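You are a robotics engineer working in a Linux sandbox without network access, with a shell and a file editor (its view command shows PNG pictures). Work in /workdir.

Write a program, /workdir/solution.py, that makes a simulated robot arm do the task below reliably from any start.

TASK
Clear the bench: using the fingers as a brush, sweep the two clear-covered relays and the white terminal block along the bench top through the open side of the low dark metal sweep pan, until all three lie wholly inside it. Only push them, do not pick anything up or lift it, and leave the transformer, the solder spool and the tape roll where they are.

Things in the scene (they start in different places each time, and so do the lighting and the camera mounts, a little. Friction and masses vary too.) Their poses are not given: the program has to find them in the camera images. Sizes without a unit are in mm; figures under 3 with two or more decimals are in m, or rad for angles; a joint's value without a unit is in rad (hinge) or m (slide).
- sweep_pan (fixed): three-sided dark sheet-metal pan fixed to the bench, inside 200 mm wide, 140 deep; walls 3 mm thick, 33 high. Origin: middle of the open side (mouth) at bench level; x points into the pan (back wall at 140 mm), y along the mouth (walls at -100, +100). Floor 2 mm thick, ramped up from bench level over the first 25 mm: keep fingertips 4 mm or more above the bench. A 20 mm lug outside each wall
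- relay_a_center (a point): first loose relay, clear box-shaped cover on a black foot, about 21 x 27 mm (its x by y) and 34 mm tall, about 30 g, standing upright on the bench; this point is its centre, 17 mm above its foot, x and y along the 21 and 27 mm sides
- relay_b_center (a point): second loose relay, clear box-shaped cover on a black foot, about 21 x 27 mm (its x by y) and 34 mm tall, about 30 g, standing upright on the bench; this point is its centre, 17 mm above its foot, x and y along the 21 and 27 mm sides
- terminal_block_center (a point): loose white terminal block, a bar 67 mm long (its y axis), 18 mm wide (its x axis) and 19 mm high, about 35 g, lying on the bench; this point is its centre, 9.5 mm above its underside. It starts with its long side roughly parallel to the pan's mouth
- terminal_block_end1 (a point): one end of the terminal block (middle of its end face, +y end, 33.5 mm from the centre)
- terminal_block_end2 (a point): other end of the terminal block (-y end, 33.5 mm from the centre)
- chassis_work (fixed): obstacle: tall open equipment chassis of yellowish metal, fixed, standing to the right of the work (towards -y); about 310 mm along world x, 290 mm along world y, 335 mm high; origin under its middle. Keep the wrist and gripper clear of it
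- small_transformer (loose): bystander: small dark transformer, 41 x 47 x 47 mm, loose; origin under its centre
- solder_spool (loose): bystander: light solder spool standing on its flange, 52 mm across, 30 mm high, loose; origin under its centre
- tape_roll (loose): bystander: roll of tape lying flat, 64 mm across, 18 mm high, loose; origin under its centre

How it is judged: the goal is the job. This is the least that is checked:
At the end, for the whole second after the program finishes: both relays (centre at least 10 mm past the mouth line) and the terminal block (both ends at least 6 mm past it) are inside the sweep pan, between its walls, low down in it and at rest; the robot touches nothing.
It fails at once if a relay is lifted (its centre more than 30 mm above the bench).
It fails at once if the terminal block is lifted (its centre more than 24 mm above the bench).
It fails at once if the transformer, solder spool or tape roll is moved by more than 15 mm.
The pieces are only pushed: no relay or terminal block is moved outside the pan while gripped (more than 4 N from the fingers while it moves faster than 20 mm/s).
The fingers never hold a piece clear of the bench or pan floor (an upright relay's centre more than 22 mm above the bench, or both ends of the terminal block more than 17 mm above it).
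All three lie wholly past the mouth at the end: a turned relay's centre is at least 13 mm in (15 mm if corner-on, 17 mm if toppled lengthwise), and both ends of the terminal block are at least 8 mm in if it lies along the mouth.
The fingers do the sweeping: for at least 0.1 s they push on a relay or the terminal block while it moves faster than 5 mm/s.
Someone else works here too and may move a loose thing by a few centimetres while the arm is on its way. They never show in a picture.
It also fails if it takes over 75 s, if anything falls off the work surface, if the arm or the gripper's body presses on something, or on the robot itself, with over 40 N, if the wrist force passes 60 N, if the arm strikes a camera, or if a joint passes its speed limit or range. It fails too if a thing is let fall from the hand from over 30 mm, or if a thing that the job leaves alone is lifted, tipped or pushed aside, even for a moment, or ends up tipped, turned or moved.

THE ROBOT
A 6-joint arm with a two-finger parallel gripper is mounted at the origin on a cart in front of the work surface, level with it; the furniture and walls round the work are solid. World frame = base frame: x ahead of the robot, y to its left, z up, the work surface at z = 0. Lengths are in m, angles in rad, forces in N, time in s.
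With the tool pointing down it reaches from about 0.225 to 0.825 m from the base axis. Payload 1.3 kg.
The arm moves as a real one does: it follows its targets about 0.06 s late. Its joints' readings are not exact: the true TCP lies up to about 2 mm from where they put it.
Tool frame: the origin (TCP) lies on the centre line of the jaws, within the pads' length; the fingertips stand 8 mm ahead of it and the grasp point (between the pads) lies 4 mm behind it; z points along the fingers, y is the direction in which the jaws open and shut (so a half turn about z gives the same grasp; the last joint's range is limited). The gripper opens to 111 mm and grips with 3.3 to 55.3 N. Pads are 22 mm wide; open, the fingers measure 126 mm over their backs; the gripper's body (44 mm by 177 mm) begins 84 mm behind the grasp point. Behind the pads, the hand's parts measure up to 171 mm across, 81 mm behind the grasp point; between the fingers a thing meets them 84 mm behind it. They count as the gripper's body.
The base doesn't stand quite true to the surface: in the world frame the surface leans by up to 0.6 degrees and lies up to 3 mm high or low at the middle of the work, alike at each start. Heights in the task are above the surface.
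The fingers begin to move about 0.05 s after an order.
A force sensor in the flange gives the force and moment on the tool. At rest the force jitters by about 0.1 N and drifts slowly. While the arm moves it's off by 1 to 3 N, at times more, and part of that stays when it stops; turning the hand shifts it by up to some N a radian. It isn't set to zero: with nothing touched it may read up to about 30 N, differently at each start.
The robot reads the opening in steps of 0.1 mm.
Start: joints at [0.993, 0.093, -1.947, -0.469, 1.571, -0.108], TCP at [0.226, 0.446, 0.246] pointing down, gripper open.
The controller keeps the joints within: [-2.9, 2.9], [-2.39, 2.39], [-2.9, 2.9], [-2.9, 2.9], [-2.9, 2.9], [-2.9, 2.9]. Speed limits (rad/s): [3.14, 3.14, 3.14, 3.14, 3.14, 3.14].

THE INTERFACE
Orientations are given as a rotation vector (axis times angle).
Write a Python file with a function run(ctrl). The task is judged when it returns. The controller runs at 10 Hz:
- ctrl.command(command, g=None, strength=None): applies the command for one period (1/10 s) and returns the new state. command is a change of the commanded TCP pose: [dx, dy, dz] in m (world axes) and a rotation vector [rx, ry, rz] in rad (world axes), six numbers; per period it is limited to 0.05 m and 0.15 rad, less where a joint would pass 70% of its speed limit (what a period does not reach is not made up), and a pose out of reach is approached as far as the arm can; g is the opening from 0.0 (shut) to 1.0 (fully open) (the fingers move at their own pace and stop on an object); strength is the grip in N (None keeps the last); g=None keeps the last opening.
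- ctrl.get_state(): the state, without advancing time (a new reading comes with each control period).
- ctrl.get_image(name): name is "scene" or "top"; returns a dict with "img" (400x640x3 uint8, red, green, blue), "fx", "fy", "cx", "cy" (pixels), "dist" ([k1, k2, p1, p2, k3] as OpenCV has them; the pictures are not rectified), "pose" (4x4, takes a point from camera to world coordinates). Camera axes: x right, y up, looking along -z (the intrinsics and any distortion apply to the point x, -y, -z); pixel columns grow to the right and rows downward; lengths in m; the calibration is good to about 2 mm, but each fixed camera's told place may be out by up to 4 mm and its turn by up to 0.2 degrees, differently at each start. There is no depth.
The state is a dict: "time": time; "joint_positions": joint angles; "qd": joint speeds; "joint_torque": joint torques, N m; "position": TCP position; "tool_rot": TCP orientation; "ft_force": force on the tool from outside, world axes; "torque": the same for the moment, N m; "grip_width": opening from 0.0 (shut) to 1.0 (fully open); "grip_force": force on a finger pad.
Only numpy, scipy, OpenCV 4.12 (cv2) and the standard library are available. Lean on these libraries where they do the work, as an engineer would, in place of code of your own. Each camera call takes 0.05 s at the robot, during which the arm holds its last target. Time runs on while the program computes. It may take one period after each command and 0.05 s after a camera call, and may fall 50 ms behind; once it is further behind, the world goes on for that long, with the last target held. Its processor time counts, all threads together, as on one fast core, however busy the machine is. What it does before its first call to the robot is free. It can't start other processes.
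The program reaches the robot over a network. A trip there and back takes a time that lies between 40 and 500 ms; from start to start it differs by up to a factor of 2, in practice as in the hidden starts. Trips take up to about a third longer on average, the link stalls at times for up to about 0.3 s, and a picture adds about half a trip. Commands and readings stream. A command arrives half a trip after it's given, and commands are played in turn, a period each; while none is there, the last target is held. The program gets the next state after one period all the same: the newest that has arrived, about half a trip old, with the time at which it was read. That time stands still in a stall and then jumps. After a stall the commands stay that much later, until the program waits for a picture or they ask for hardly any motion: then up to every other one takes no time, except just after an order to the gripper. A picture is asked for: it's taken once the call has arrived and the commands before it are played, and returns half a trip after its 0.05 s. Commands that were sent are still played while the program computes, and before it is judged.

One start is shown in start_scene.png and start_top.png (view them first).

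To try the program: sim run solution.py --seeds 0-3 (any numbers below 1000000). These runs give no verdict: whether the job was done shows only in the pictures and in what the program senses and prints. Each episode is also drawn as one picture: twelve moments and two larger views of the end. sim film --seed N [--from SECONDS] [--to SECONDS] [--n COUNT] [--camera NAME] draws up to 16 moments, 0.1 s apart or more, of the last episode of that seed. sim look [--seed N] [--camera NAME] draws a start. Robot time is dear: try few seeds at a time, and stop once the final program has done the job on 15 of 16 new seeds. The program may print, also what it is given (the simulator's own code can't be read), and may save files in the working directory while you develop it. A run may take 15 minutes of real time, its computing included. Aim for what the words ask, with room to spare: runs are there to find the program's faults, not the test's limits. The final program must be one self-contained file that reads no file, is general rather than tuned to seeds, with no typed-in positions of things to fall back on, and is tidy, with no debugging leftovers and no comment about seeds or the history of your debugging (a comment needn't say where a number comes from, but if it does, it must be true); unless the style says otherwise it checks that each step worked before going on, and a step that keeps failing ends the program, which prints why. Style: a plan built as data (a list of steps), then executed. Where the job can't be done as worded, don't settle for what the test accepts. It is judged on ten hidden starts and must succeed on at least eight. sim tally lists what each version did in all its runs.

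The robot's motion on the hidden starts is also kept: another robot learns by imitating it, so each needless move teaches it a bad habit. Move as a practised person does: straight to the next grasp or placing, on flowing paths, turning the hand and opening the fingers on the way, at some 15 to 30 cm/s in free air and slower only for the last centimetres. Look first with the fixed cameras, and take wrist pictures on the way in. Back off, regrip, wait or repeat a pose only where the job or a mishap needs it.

View /workdir/start_scene.png

View /workdir/start_top.png

```bash
cd /workdir; ls -la; sim --help; nproc; python3 -V
```

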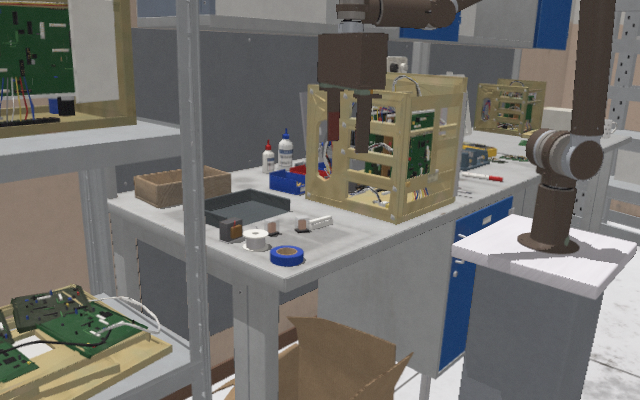

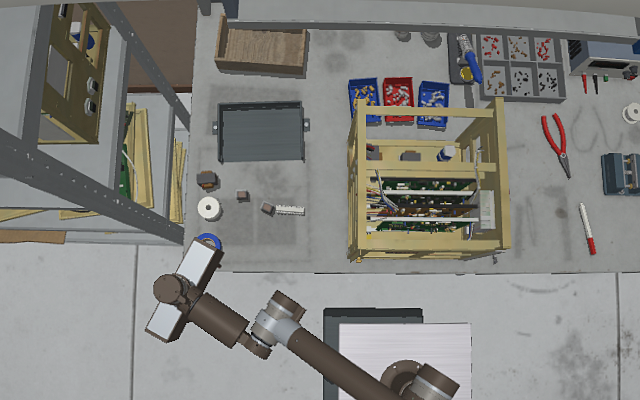

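```text
total 720
drwxr-xr-x  3 agent agent   4096 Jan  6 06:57 .
drwxr-xr-x 23 root  root    4096 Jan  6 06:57 ..
drwxr-xr-x  2 agent agent   4096 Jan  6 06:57 pics
-rw-r--r--  1 agent agent 385360 Jan  1  1970 start_scene.png
-rw-r--r--  1 agent agent 334759 Jan  1  1970 start_top.png
usage: sim [-h] {run,look,film,tally} ...

positional arguments:
  {run,look,film,tally}

options:
  -h, --help            show this help message and exit
4
Python 3.13.15
```

```bash
cd /workdir; for c in run look film tally; do sim $c --help; done; ls pics; sim look --seed 1; ls pics
```

```text
usage: sim run [-h] [--seeds SEEDS] [--film] program

positional arguments:
  program

options:
  -h, --help     show this help message and exit
  --seeds SEEDS
  --film
usage: sim look [-h] [--seed SEED] [--camera CAMERA]

options:
  -h, --help       show this help message and exit
  --seed SEED
  --camera CAMERA
usage: sim film [-h] [--seed SEED] [--from START] [--to STOP] [--n N]
                [--camera CAMERA]

options:
  -h, --help       show this help message and exit
  --seed SEED
  --from START
  --to STOP
  --n N
  --camera CAMERA
usage: sim tally [-h] [program]

positional arguments:
  program

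options:
  -h, --help  show this help message and exit
picture: /workdir/pics/look_1.png
look_1.png
```

```bash
cd /workdir; mkdir -p data; cat > cap.py <<'E'
import pickle,os,numpy as np
def run(ctrl):
    s=ctrl.get_state()
    d={n:ctrl.get_image(n) for n in("top","scene")}
    d['s']=s
    i=len([f for f in os.listdir('data') if f.startswith('cap')])
    pickle.dump(d,open(f'data/cap{i}_{int(abs(d["top"]["pose"][0,3])*1e6)}.pkl','wb'))
    np.set_printoptions(precision=4,suppress=True)
    print(s)
    for n in("top","scene"): print({k:v for k,v in d[n].items() if k!='img'})
    print(ctrl.get_state()['time'])
E
sim run cap.py --seeds 0-5; ls data pics
```

View /workdir/pics/look_1.png

```text
seed 0: ran (1.77 s)
  peaks (forces smoothed over 0.04 s; joint_speed as a share of its limit): {'wrist_N': 0.04, 'joint_speed': 0.0}
  printed:
    {'time': 0.0, 'joint_positions': array([ 0.9908,  0.0928, -1.9541, -0.4597,  1.568 , -0.1076]), 'qd': array([ 0.0005, -0.0012, -0.0018, -0.0012, -0.0025, -0.0001]), 'joint_torque': array([  0.0448, -16.5309,   7.9656,  -1.5889,   0.0011,   0.0031]), 'position': array([0.2255, 0.441 , 0.2419]), 'tool_rot': array([ 2.6713,  1.635 , -0.0214]), 'ft_force': array([  7.5999,  14.6681, -24.573 ]), 'torque': array([ 0.3486, -0.4402, -0.1538]), 'grip_force': 0.0, 'grip_width': 1.0001079913606912}
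    {'fx': 557.7342168102693, 'fy': 557.7342168102693, 'cx': 311.7096178045507, 'cy': 199.73989383334376, 'dist': array([-0.1678,  0.    ,  0.    ,  0.    ,  0.    ]), 'pose': array([[ 0.004 ,  0.9853, -0.1705,  0.2388],
           [-1.    ,  0.0043,  0.0015,  0.2635],
           [ 0.0022,  0.1705,  0.9854,  1.3374],
           [ 0.    ,  0.    ,  0.    ,  1.    ]])}
    {'fx': 531.9601380205842, 'fy': 531.9601380205842, 'cx': 315.7129927542356, 'cy': 207.6946992905723, 'dist': array([-0.0653,  0.    ,  0.    ,  0.    ,  0.    ]), 'pose': array([[-0.7765,  0.1536, -0.6111, -0.3279],
           [-0.6295, -0.2333,  0.7412,  1.1506],
           [-0.0287,  0.9602,  0.2778,  0.3819],
           [ 0.    ,  0.    ,  0.    ,  1.    ]])}
    0.4083
seed 1: ran (1.72 s)
  peaks (forces smoothed over 0.04 s; joint_speed as a share of its limit): {'wrist_N': 0.04, 'joint_speed': 0.0}
  printed:
    {'time': 0.0, 'joint_positions': array([ 0.9909,  0.0928, -1.9541, -0.4597,  1.568 , -0.1076]), 'qd': array([-0.0007, -0.0003, -0.0015, -0.0006,  0.0008,  0.0014]), 'joint_torque': array([  0.0465, -16.5411,   7.9694,  -1.5878,   0.0097,   0.0072]), 'position': array([0.2255, 0.4411, 0.2418]), 'tool_rot': array([ 2.6713,  1.635 , -0.0214]), 'ft_force': array([  2.2012, -13.94  ,  -6.3353]), 'torque': array([-0.1401,  0.068 , -0.1829]), 'grip_force': 0.0, 'grip_width': 1.0001079913606912}
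    {'fx': 557.7342168102693, 'fy': 557.7342168102693, 'cx': 311.7096178045507, 'cy': 199.73989383334376, 'dist': array([-0.1678,  0.    ,  0.    ,  0.    ,  0.    ]), 'pose': array([[-0.0192,  0.9891, -0.1461,  0.2411],
           [-0.9998, -0.0183,  0.0078,  0.252 ],
           [ 0.005 ,  0.1462,  0.9892,  1.3345],
           [ 0.    ,  0.    ,  0.    ,  1.    ]])}
    {'fx': 531.9601380205842, 'fy': 531.9601380205842, 'cx': 315.7129927542356, 'cy': 207.6946992905723, 'dist': array([-0.0653,  0.    ,  0.    ,  0.    ,  0.    ]), 'pose': array([[-0.7572,  0.1793, -0.6281, -0.3126],
           [-0.6532, -0.2187,  0.7249,  1.1684],
           [-0.0074,  0.9592,  0.2827,  0.3865],
           [ 0.    ,  0.    ,  0.    ,  1.    ]])}
    0.3583
seed 2: ran (1.73 s)
  peaks (forces smoothed over 0.04 s; joint_speed as a share of its limit): {'wrist_N': 0.04, 'joint_speed': 0.0}
  printed:
    {'time': 0.0, 'joint_positions': array([ 0.9909,  0.0928, -1.9541, -0.4597,  1.5679, -0.1076]), 'qd': array([-0.0009, -0.0014,  0.001 ,  0.0001, -0.    , -0.0013]), 'joint_torque': array([  0.0448, -16.5479,   7.9653,  -1.5891,   0.0018,  -0.0056]), 'position': array([0.2255, 0.4411, 0.2418]), 'tool_rot': array([ 2.6713,  1.635 , -0.0214]), 'ft_force': array([ -0.5677,  -5.3478, -21.0763]), 'torque': array([ 0.2164,  0.2694, -0.0727]), 'grip_force': 0.0, 'grip_width': 1.0001079913606912}
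    {'fx': 557.7342168102693, 'fy': 557.7342168102693, 'cx': 311.7096178045507, 'cy': 199.73989383334376, 'dist': array([-0.1678,  0.    ,  0.    ,  0.    ,  0.    ]), 'pose': array([[-0.0288,  0.9858, -0.1652,  0.2255],
           [-0.9996, -0.0296, -0.0025,  0.2455],
           [-0.0073,  0.1651,  0.9863,  1.3611],
           [ 0.    ,  0.    ,  0.    ,  1.    ]])}
    {'fx': 531.9601380205842, 'fy': 531.9601380205842, 'cx': 315.7129927542356, 'cy': 207.6946992905723, 'dist': array([-0.0653,  0.    ,  0.    ,  0.    ,  0.    ]), 'pose': array([[-0.7633,  0.1849, -0.6191, -0.3319],
           [-0.6461, -0.2186,  0.7313,  1.1487],
           [-0.0001,  0.9581,  0.2863,  0.3924],
           [ 0.    ,  0.    ,  0.    ,  1.    ]])}
    0.375
seed 3: ran (1.72 s)
  peaks (forces smoothed over 0.04 s; joint_speed as a share of its limit): {'wrist_N': 0.04, 'joint_speed': 0.0}
  printed:
    {'time': 0.0, 'joint_positions': array([ 0.9909,  0.0928, -1.9541, -0.4597,  1.568 , -0.1076]), 'qd': array([-0.0012,  0.0002,  0.0001,  0.0004, -0.0014, -0.0009]), 'joint_torque': array([  0.0384, -16.5593,   7.9635,  -1.5804,   0.0055,  -0.0011]), 'position': array([0.2254, 0.4411, 0.2418]), 'tool_rot': array([ 2.6713,  1.635 , -0.0214]), 'ft_force': array([ 6.9102, -0.0429,  0.6159]), 'torque': array([-0.0049, -0.091 , -0.0371]), 'grip_force': 0.0, 'grip_width': 1.0001079913606912}
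    {'fx': 557.7342168102693, 'fy': 557.7342168102693, 'cx': 311.7096178045507, 'cy': 199.73989383334376, 'dist': array([-0.1678,  0.    ,  0.    ,  0.    ,  0.    ]), 'pose': array([[-0.0124,  0.9881, -0.1533,  0.241 ],
           [-0.9999, -0.0132, -0.004 ,  0.2449],
           [-0.0059,  0.1532,  0.9882,  1.3565],
           [ 0.    ,  0.    ,  0.    ,  1.    ]])}
    {'fx': 531.9601380205842, 'fy': 531.9601380205842, 'cx': 315.7129927542356, 'cy': 207.6946992905723, 'dist': array([-0.0653,  0.    ,  0.    ,  0.    ,  0.    ]), 'pose': array([[-0.7561,  0.1958, -0.6245, -0.323 ],
           [-0.6542, -0.198 ,  0.73  ,  1.16  ],
           [ 0.0193,  0.9605,  0.2778,  0.3966],
           [ 0.    ,  0.    ,  0.    ,  1.    ]])}
    0.375
seed 4: ran (1.72 s)
  peaks (forces smoothed over 0.04 s; joint_speed as a share of its limit): {'wrist_N': 0.04, 'joint_speed': 0.0}
  printed:
    {'time': 0.0, 'joint_positions': array([ 0.9909,  0.0928, -1.9541, -0.4596,  1.568 , -0.1076]), 'qd': array([-0.0005, -0.0002, -0.0006, -0.0013, -0.0019,  0.0004]), 'joint_torque': array([  0.0435, -16.5539,   7.9635,  -1.586 ,  -0.0051,  -0.0042]), 'position': array([0.2255, 0.441 , 0.2418]), 'tool_rot': array([ 2.6713,  1.635 , -0.0214]), 'ft_force': array([-17.1808,  -1.4232,  -5.2048]), 'torque': array([ 0.0196,  0.5256, -0.1919]), 'grip_force': 0.0, 'grip_width': 1.0001079913606912}
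    {'fx': 557.7342168102693, 'fy': 557.7342168102693, 'cx': 311.7096178045507, 'cy': 199.73989383334376, 'dist': array([-0.1678,  0.    ,  0.    ,  0.    ,  0.    ]), 'pose': array([[-0.0313,  0.9846, -0.1723,  0.2428],
           [-0.9995, -0.0302,  0.009 ,  0.2505],
           [ 0.0036,  0.1724,  0.985 ,  1.332 ],
           [ 0.    ,  0.    ,  0.    ,  1.    ]])}
    {'fx': 531.9601380205842, 'fy': 531.9601380205842, 'cx': 315.7129927542356, 'cy': 207.6946992905723, 'dist': array([-0.0653,  0.    ,  0.    ,  0.    ,  0.    ]), 'pose': array([[-0.7646,  0.193 , -0.6149, -0.3164],
           [-0.6445, -0.2235,  0.7312,  1.1714],
           [ 0.0037,  0.9554,  0.2953,  0.4064],
           [ 0.    ,  0.    ,  0.    ,  1.    ]])}
    0.3667
seed 5: ran (1.63 s)
  peaks (forces smoothed over 0.04 s; joint_speed as a share of its limit): {'wrist_N': 0.04, 'joint_speed': 0.0}
  printed:
    {'time': 0.0, 'joint_positions': array([ 0.9909,  0.0928, -1.9541, -0.4597,  1.568 , -0.1076]), 'qd': array([ 0.0001,  0.0012, -0.0009, -0.002 , -0.0005, -0.0001]), 'joint_torque': array([  0.0442, -16.568 ,   7.9558,  -1.5825,  -0.0071,   0.0036]), 'position': array([0.2255, 0.4411, 0.2419]), 'tool_rot': array([ 2.6713,  1.6351, -0.0214]), 'ft_force': array([  3.382 , -17.2619,  -3.366 ]), 'torque': array([-1.0442, -0.3479,  0.7241]), 'grip_force': 0.0, 'grip_width': 1.0001079913606912}
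    {'fx': 557.7342168102693, 'fy': 557.7342168102693, 'cx': 311.7096178045507, 'cy': 199.73989383334376, 'dist': array([-0.1678,  0.    ,  0.    ,  0.    ,  0.    ]), 'pose': array([[-0.0183,  0.984 , -0.1773,  0.2165],
           [-0.9998, -0.0179,  0.0038,  0.2511],
           [ 0.0006,  0.1774,  0.9841,  1.3613],
           [ 0.    ,  0.    ,  0.    ,  1.    ]])}
    {'fx': 531.9601380205842, 'fy': 531.9601380205842, 'cx': 315.7129927542356, 'cy': 207.6946992905723, 'dist': array([-0.0653,  0.    ,  0.    ,  0.    ,  0.    ]), 'pose': array([[-0.7571,  0.1558, -0.6344, -0.3219],
           [-0.6531, -0.2042,  0.7293,  1.177 ],
           [-0.0159,  0.9665,  0.2563,  0.384 ],
           [ 0.    ,  0.    ,  0.    ,  1.    ]])}
    0.3
6 run
data:
cap0_241055.pkl
cap1_225470.pkl
cap2_240971.pkl
cap3_238794.pkl
cap4_242845.pkl
cap5_216521.pkl

pics:
look_1.png
```

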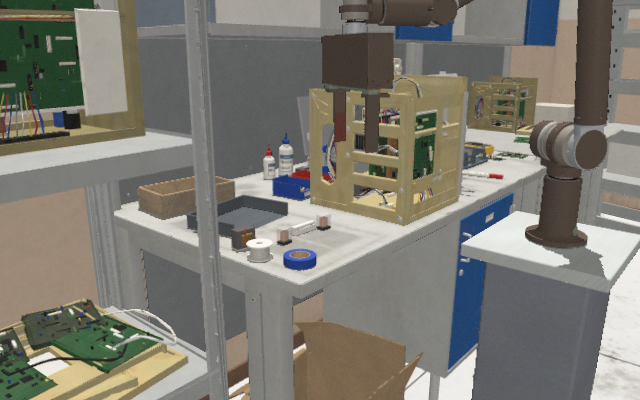

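```bash
cd /workdir; cat > v.py <<'E'
import pickle,glob,cv2,numpy as np
def proj(c,P):
    P=np.asarray(P,float).reshape(-1,3);T=c['pose'];q=(P-T[:3,3])@T[:3,:3]
    x=q[:,0]/-q[:,2];y=q[:,1]/q[:,2];k=1+c['dist'][0]*(x*x+y*y)
    return np.c_[c['fx']*x*k+c['cx'],c['fy']*y*k+c['cy']]
if __name__=='__main__':
  T=[];S=[]
  for f in sorted(glob.glob('data/cap*')):
    d=pickle.load(open(f,'rb'))
    X,Y=np.meshgrid(np.linspace(.85,.35,650),np.linspace(.65,.15,650),indexing='ij')
    uv=proj(d['top'],np.c_[X.ravel(),Y.ravel(),0*X.ravel()]).astype('f4').reshape(650,650,2)
    T.append(cv2.remap(d['top']['img'],uv,None,cv2.INTER_CUBIC)[...,::-1])
    S.append(cv2.resize(d['scene']['img'][170:290,170:370,::-1],None,fx=4,fy=4,interpolation=cv2.INTER_CUBIC))
  cv2.imwrite('pics/T.png',np.vstack([np.hstack(T[:3]),np.hstack(T[3:6])]))
  cv2.imwrite('pics/S.png',np.vstack([np.hstack(S[i:i+2]) for i in(0,2,4)]))
E
python3 v.py
```

View /workdir/pics/T.png

View /workdir/pics/S.png

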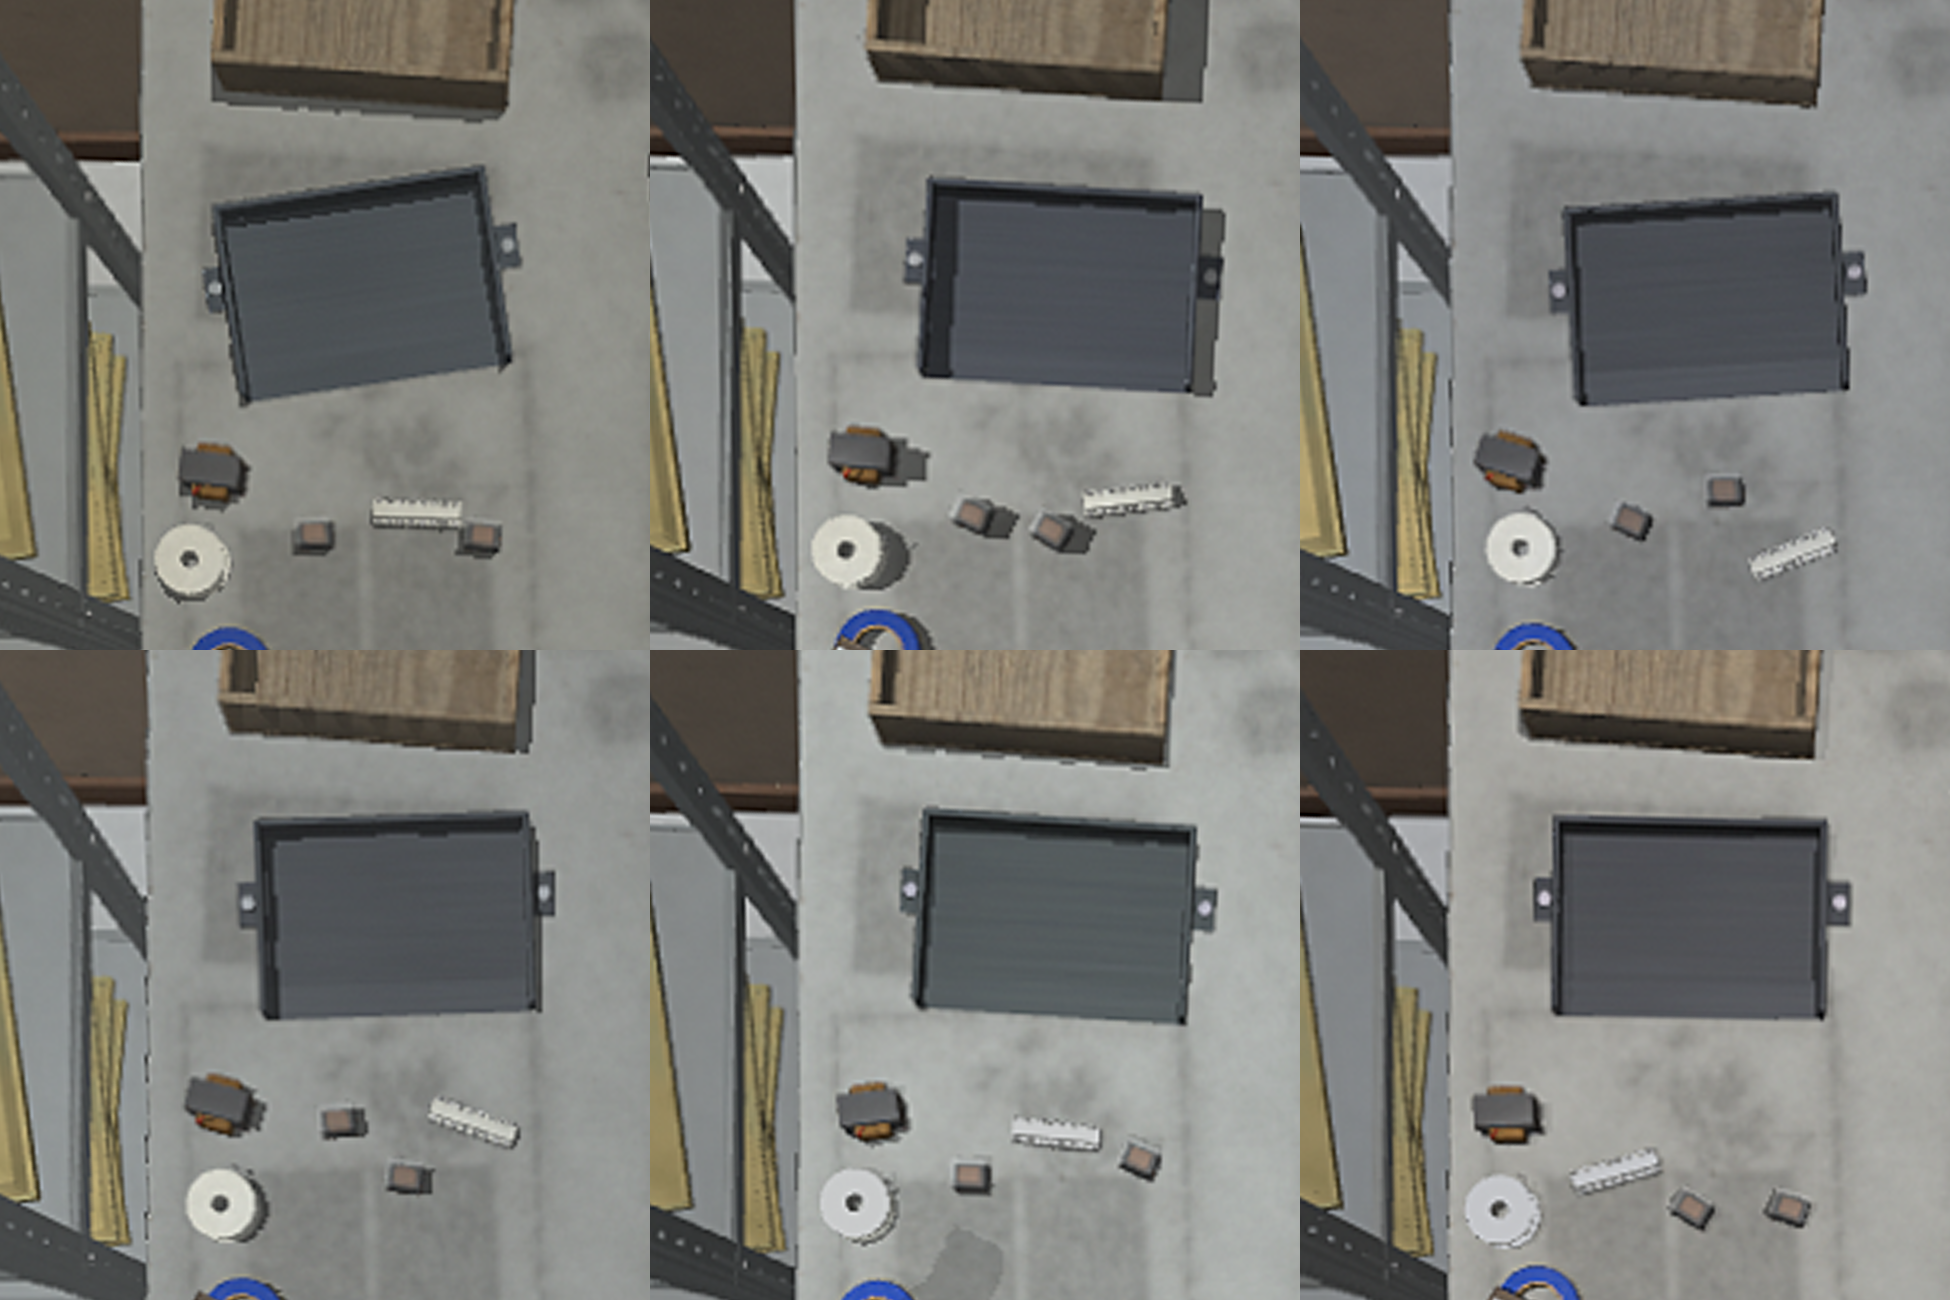

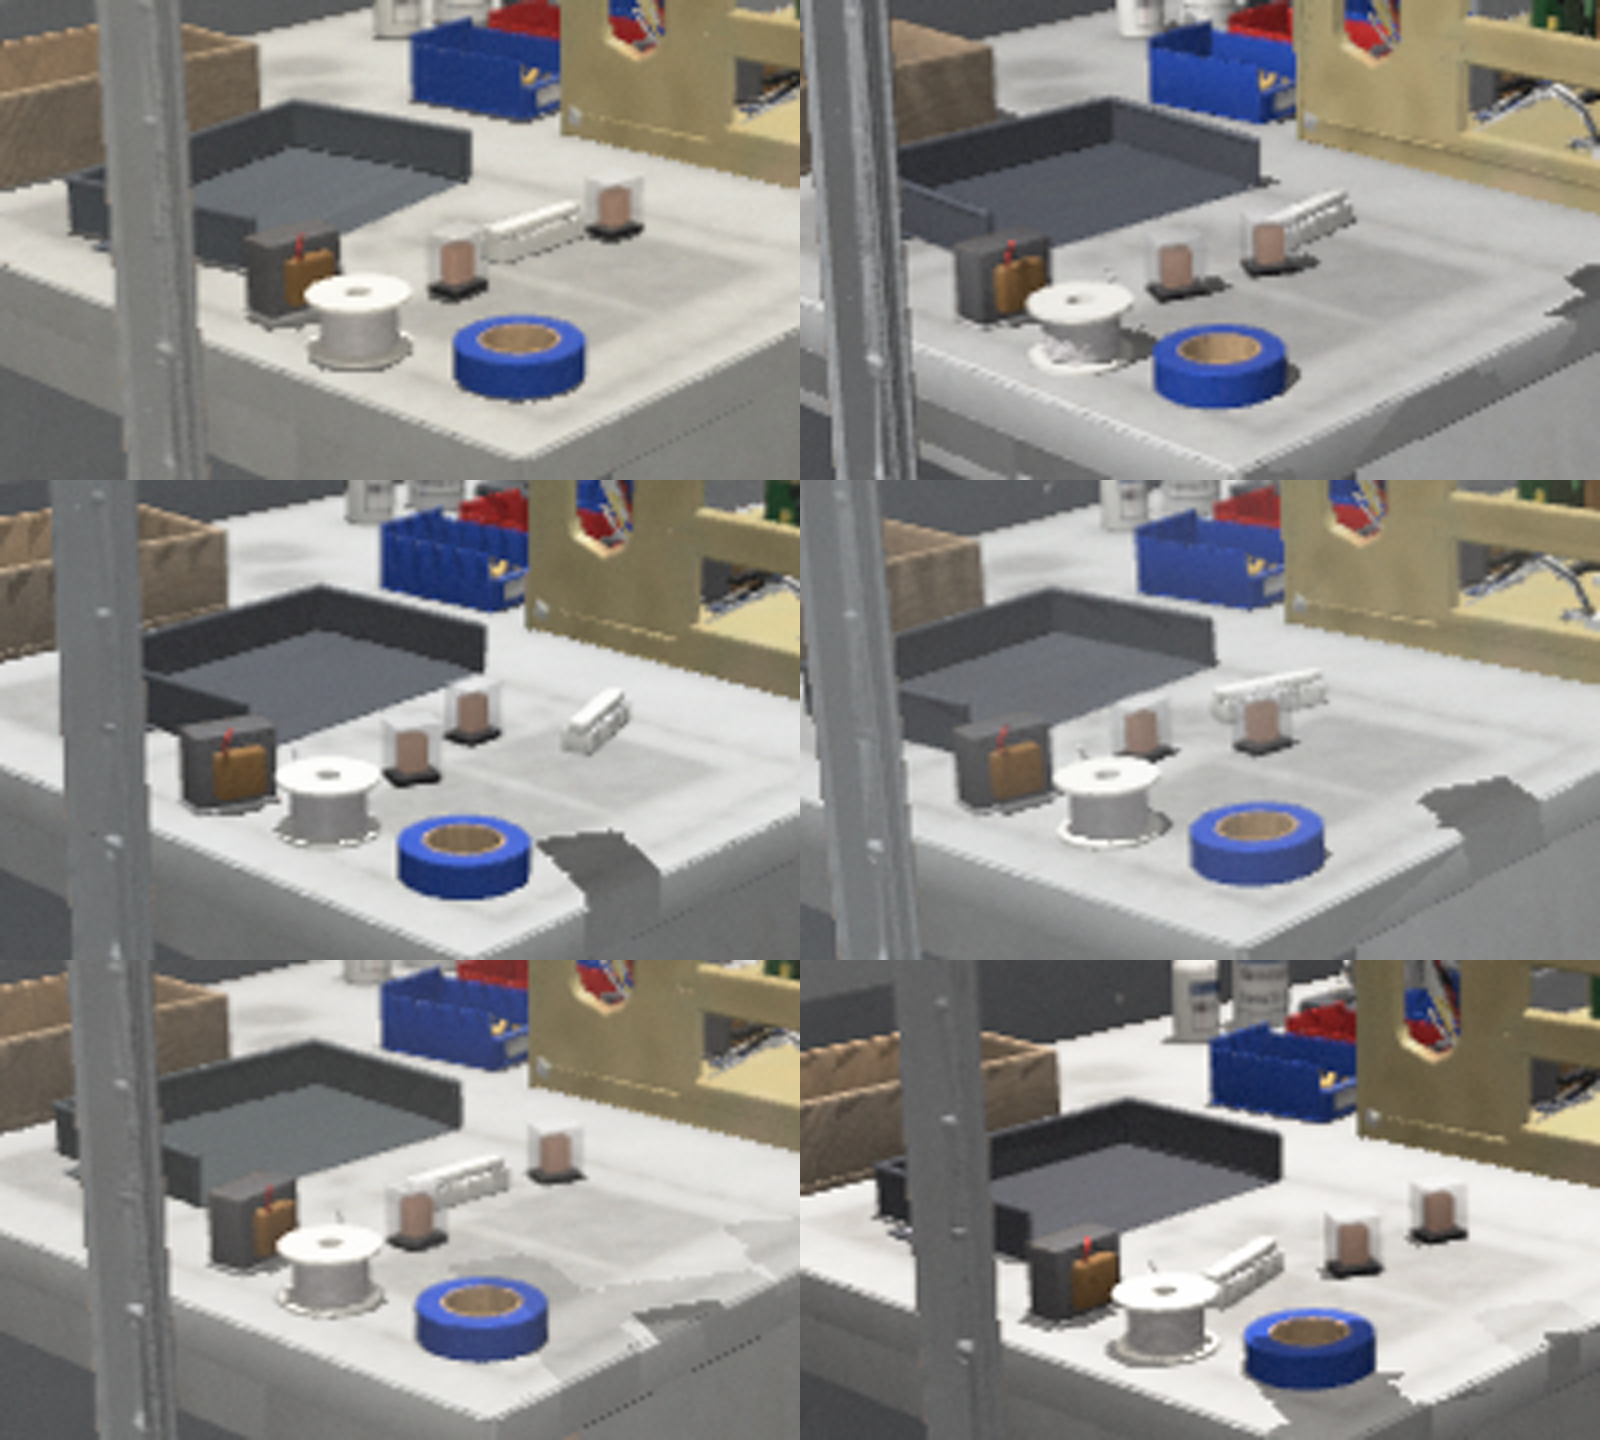

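```bash
cd /workdir; cat > probe.py <<'E'
import pickle,numpy as np
from scipy.spatial.transform import Rotation as R
def run(ctrl):
    np.set_printoptions(precision=4,suppress=True)
    s=ctrl.get_state(); log=[]; pics=[]
    P=[s['position'].copy(),R.from_rotvec(s['tool_rot'])]
    def cmd(p,r,g=None):
        s=ctrl.command(np.r_[p-P[0],(r*P[1].inv()).as_rotvec()],g=g);P[:]=[p,r];log.append((p,s));return s
    def go(p,tilt=0,g=None,v=.2):
        p=np.array(p);r=R.from_euler('y',-np.radians(tilt))*R.from_euler('x',np.pi)
        p0,r0=P;d=(r*r0.inv()).as_rotvec()
        n=int(max(np.linalg.norm(p-p0)/v*15,np.linalg.norm(d)*15,4))
        for i in range(1,n+1):
            u=.5-.5*np.cos(np.pi*i/n);s=cmd(p0+u*(p-p0),R.from_rotvec(u*d)*r0,g)
        for i in range(4): s=cmd(*P)
        return s
    def pic(tag):
        d={n:ctrl.get_image(n) for n in('top','scene')};d['s']=cmd(*P);d['tag']=tag;pics.append(d)
        print(tag,P[0],d['s']['position'],d['s']['joint_positions'],d['s']['grip_width'])
    def touch(x,y):
        go([x,y,.07]);s=go([x,y,.022]);f0=s['ft_force'][2];o=[]
        for i in range(40):
            s=cmd(P[0]-[0,0,.0005],P[1]);o.append((s['position'][2],s['ft_force'][2]-f0))
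            if o[-1][1]>6:break
        print('touch',s['position'],np.array(o[-6:]).T);go([x,y,.07])
    pic('start')
    go([.39,.40,.07],0,.15);pic('v');go([.39,.40,.06],18);pic('t18')
    touch(.37,.40);touch(.37,.30)
    go([.40,.30,.06],18);pic('t18r')
    touch(.535,.30);pic('v2');touch(.535,.42);touch(.62,.36)
    go([.62,.34,.025],18);pic('pan18')
    go([.55,.34,.07],18);pic('ret18')
    pickle.dump((log,pics),open('data/probe.pkl','wb'))
E
sim run probe.py --seeds 2; ls pics
```

```text
seed 2: ran (45.03 s)
  peaks (forces smoothed over 0.04 s; joint_speed as a share of its limit): {'wrist_N': 11.29, 'joint_speed': 0.76}; upsets: ['relay_a was moved 19 mm at 1.7 s']
  printed:
    start [0.2255 0.4411 0.2418] [0.2255 0.441  0.2418] [ 0.9908  0.0928 -1.9541 -0.4597  1.5679 -0.1076] 1.0001079913606912
    v [0.39 0.4  0.07] [0.3909 0.4048 0.0746] [ 0.7096  0.5177 -2.0035 -0.9637  1.5647  0.7088] 0.14948704103671706
    t18 [0.39 0.4  0.06] [0.3908 0.405  0.0646] [ 0.7964  0.6031 -2.1528 -1.4216  1.3376  0.7656] 0.14948704103671706
    touch [0.3711 0.4046 0.0075] [[ 0.01    0.0094  0.009   0.0085  0.008   0.0075]
     [ 0.2804 -0.0041 -0.0414 -0.2366  0.2145 -0.2676]]
    touch [0.3708 0.3049 0.0075] [[ 0.01    0.0094  0.0089  0.0085  0.008   0.0075]
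     [-0.2723 -0.0081 -0.5622 -0.1454 -0.2105 -0.149 ]]
    t18r [0.4  0.3  0.06] [0.4007 0.3052 0.0647] [ 0.6252  0.5567 -2.3541 -1.6124  1.3809  0.5955] 0.14948704103671706
    touch [0.5357 0.3047 0.0076] [[ 0.0103  0.0099  0.0093  0.0085  0.0081  0.0076]
     [ 0.6658  0.6597  0.7336  0.0395 -0.0442  0.2225]]
    v2 [0.535 0.3   0.07 ] [0.5358 0.3049 0.0746] [ 0.4321  0.6038 -1.829  -0.8774  1.565   0.4296] 0.14948704103671706
    touch [0.536  0.4249 0.0076] [[ 0.01    0.0095  0.009   0.0086  0.0081  0.0076]
     [ 0.1065  0.0832 -0.1002  0.0286 -0.2861  0.1979]]
    touch [0.6215 0.3653 0.0099] [[ 0.0102  0.01    0.01    0.0099  0.0098  0.0099]
     [-0.9451  0.3733  0.7006  3.1164  5.8935  5.5587]]
    pan18 [0.62  0.34  0.025] [0.6209 0.3449 0.0298] [ 0.4763  0.8688 -1.7003 -1.2952  1.4226  0.4513] 0.14948704103671706
    ret18 [0.55 0.34 0.07] [0.5502 0.3459 0.0747] [ 0.533   0.6926 -1.9029 -1.3135  1.4062  0.5044] 0.14948704103671706
seed 2 drawn, picture: /workdir/pics/film_7_2.png
1 run
S.png
T.png
film_7_2.png
look_1.png
```

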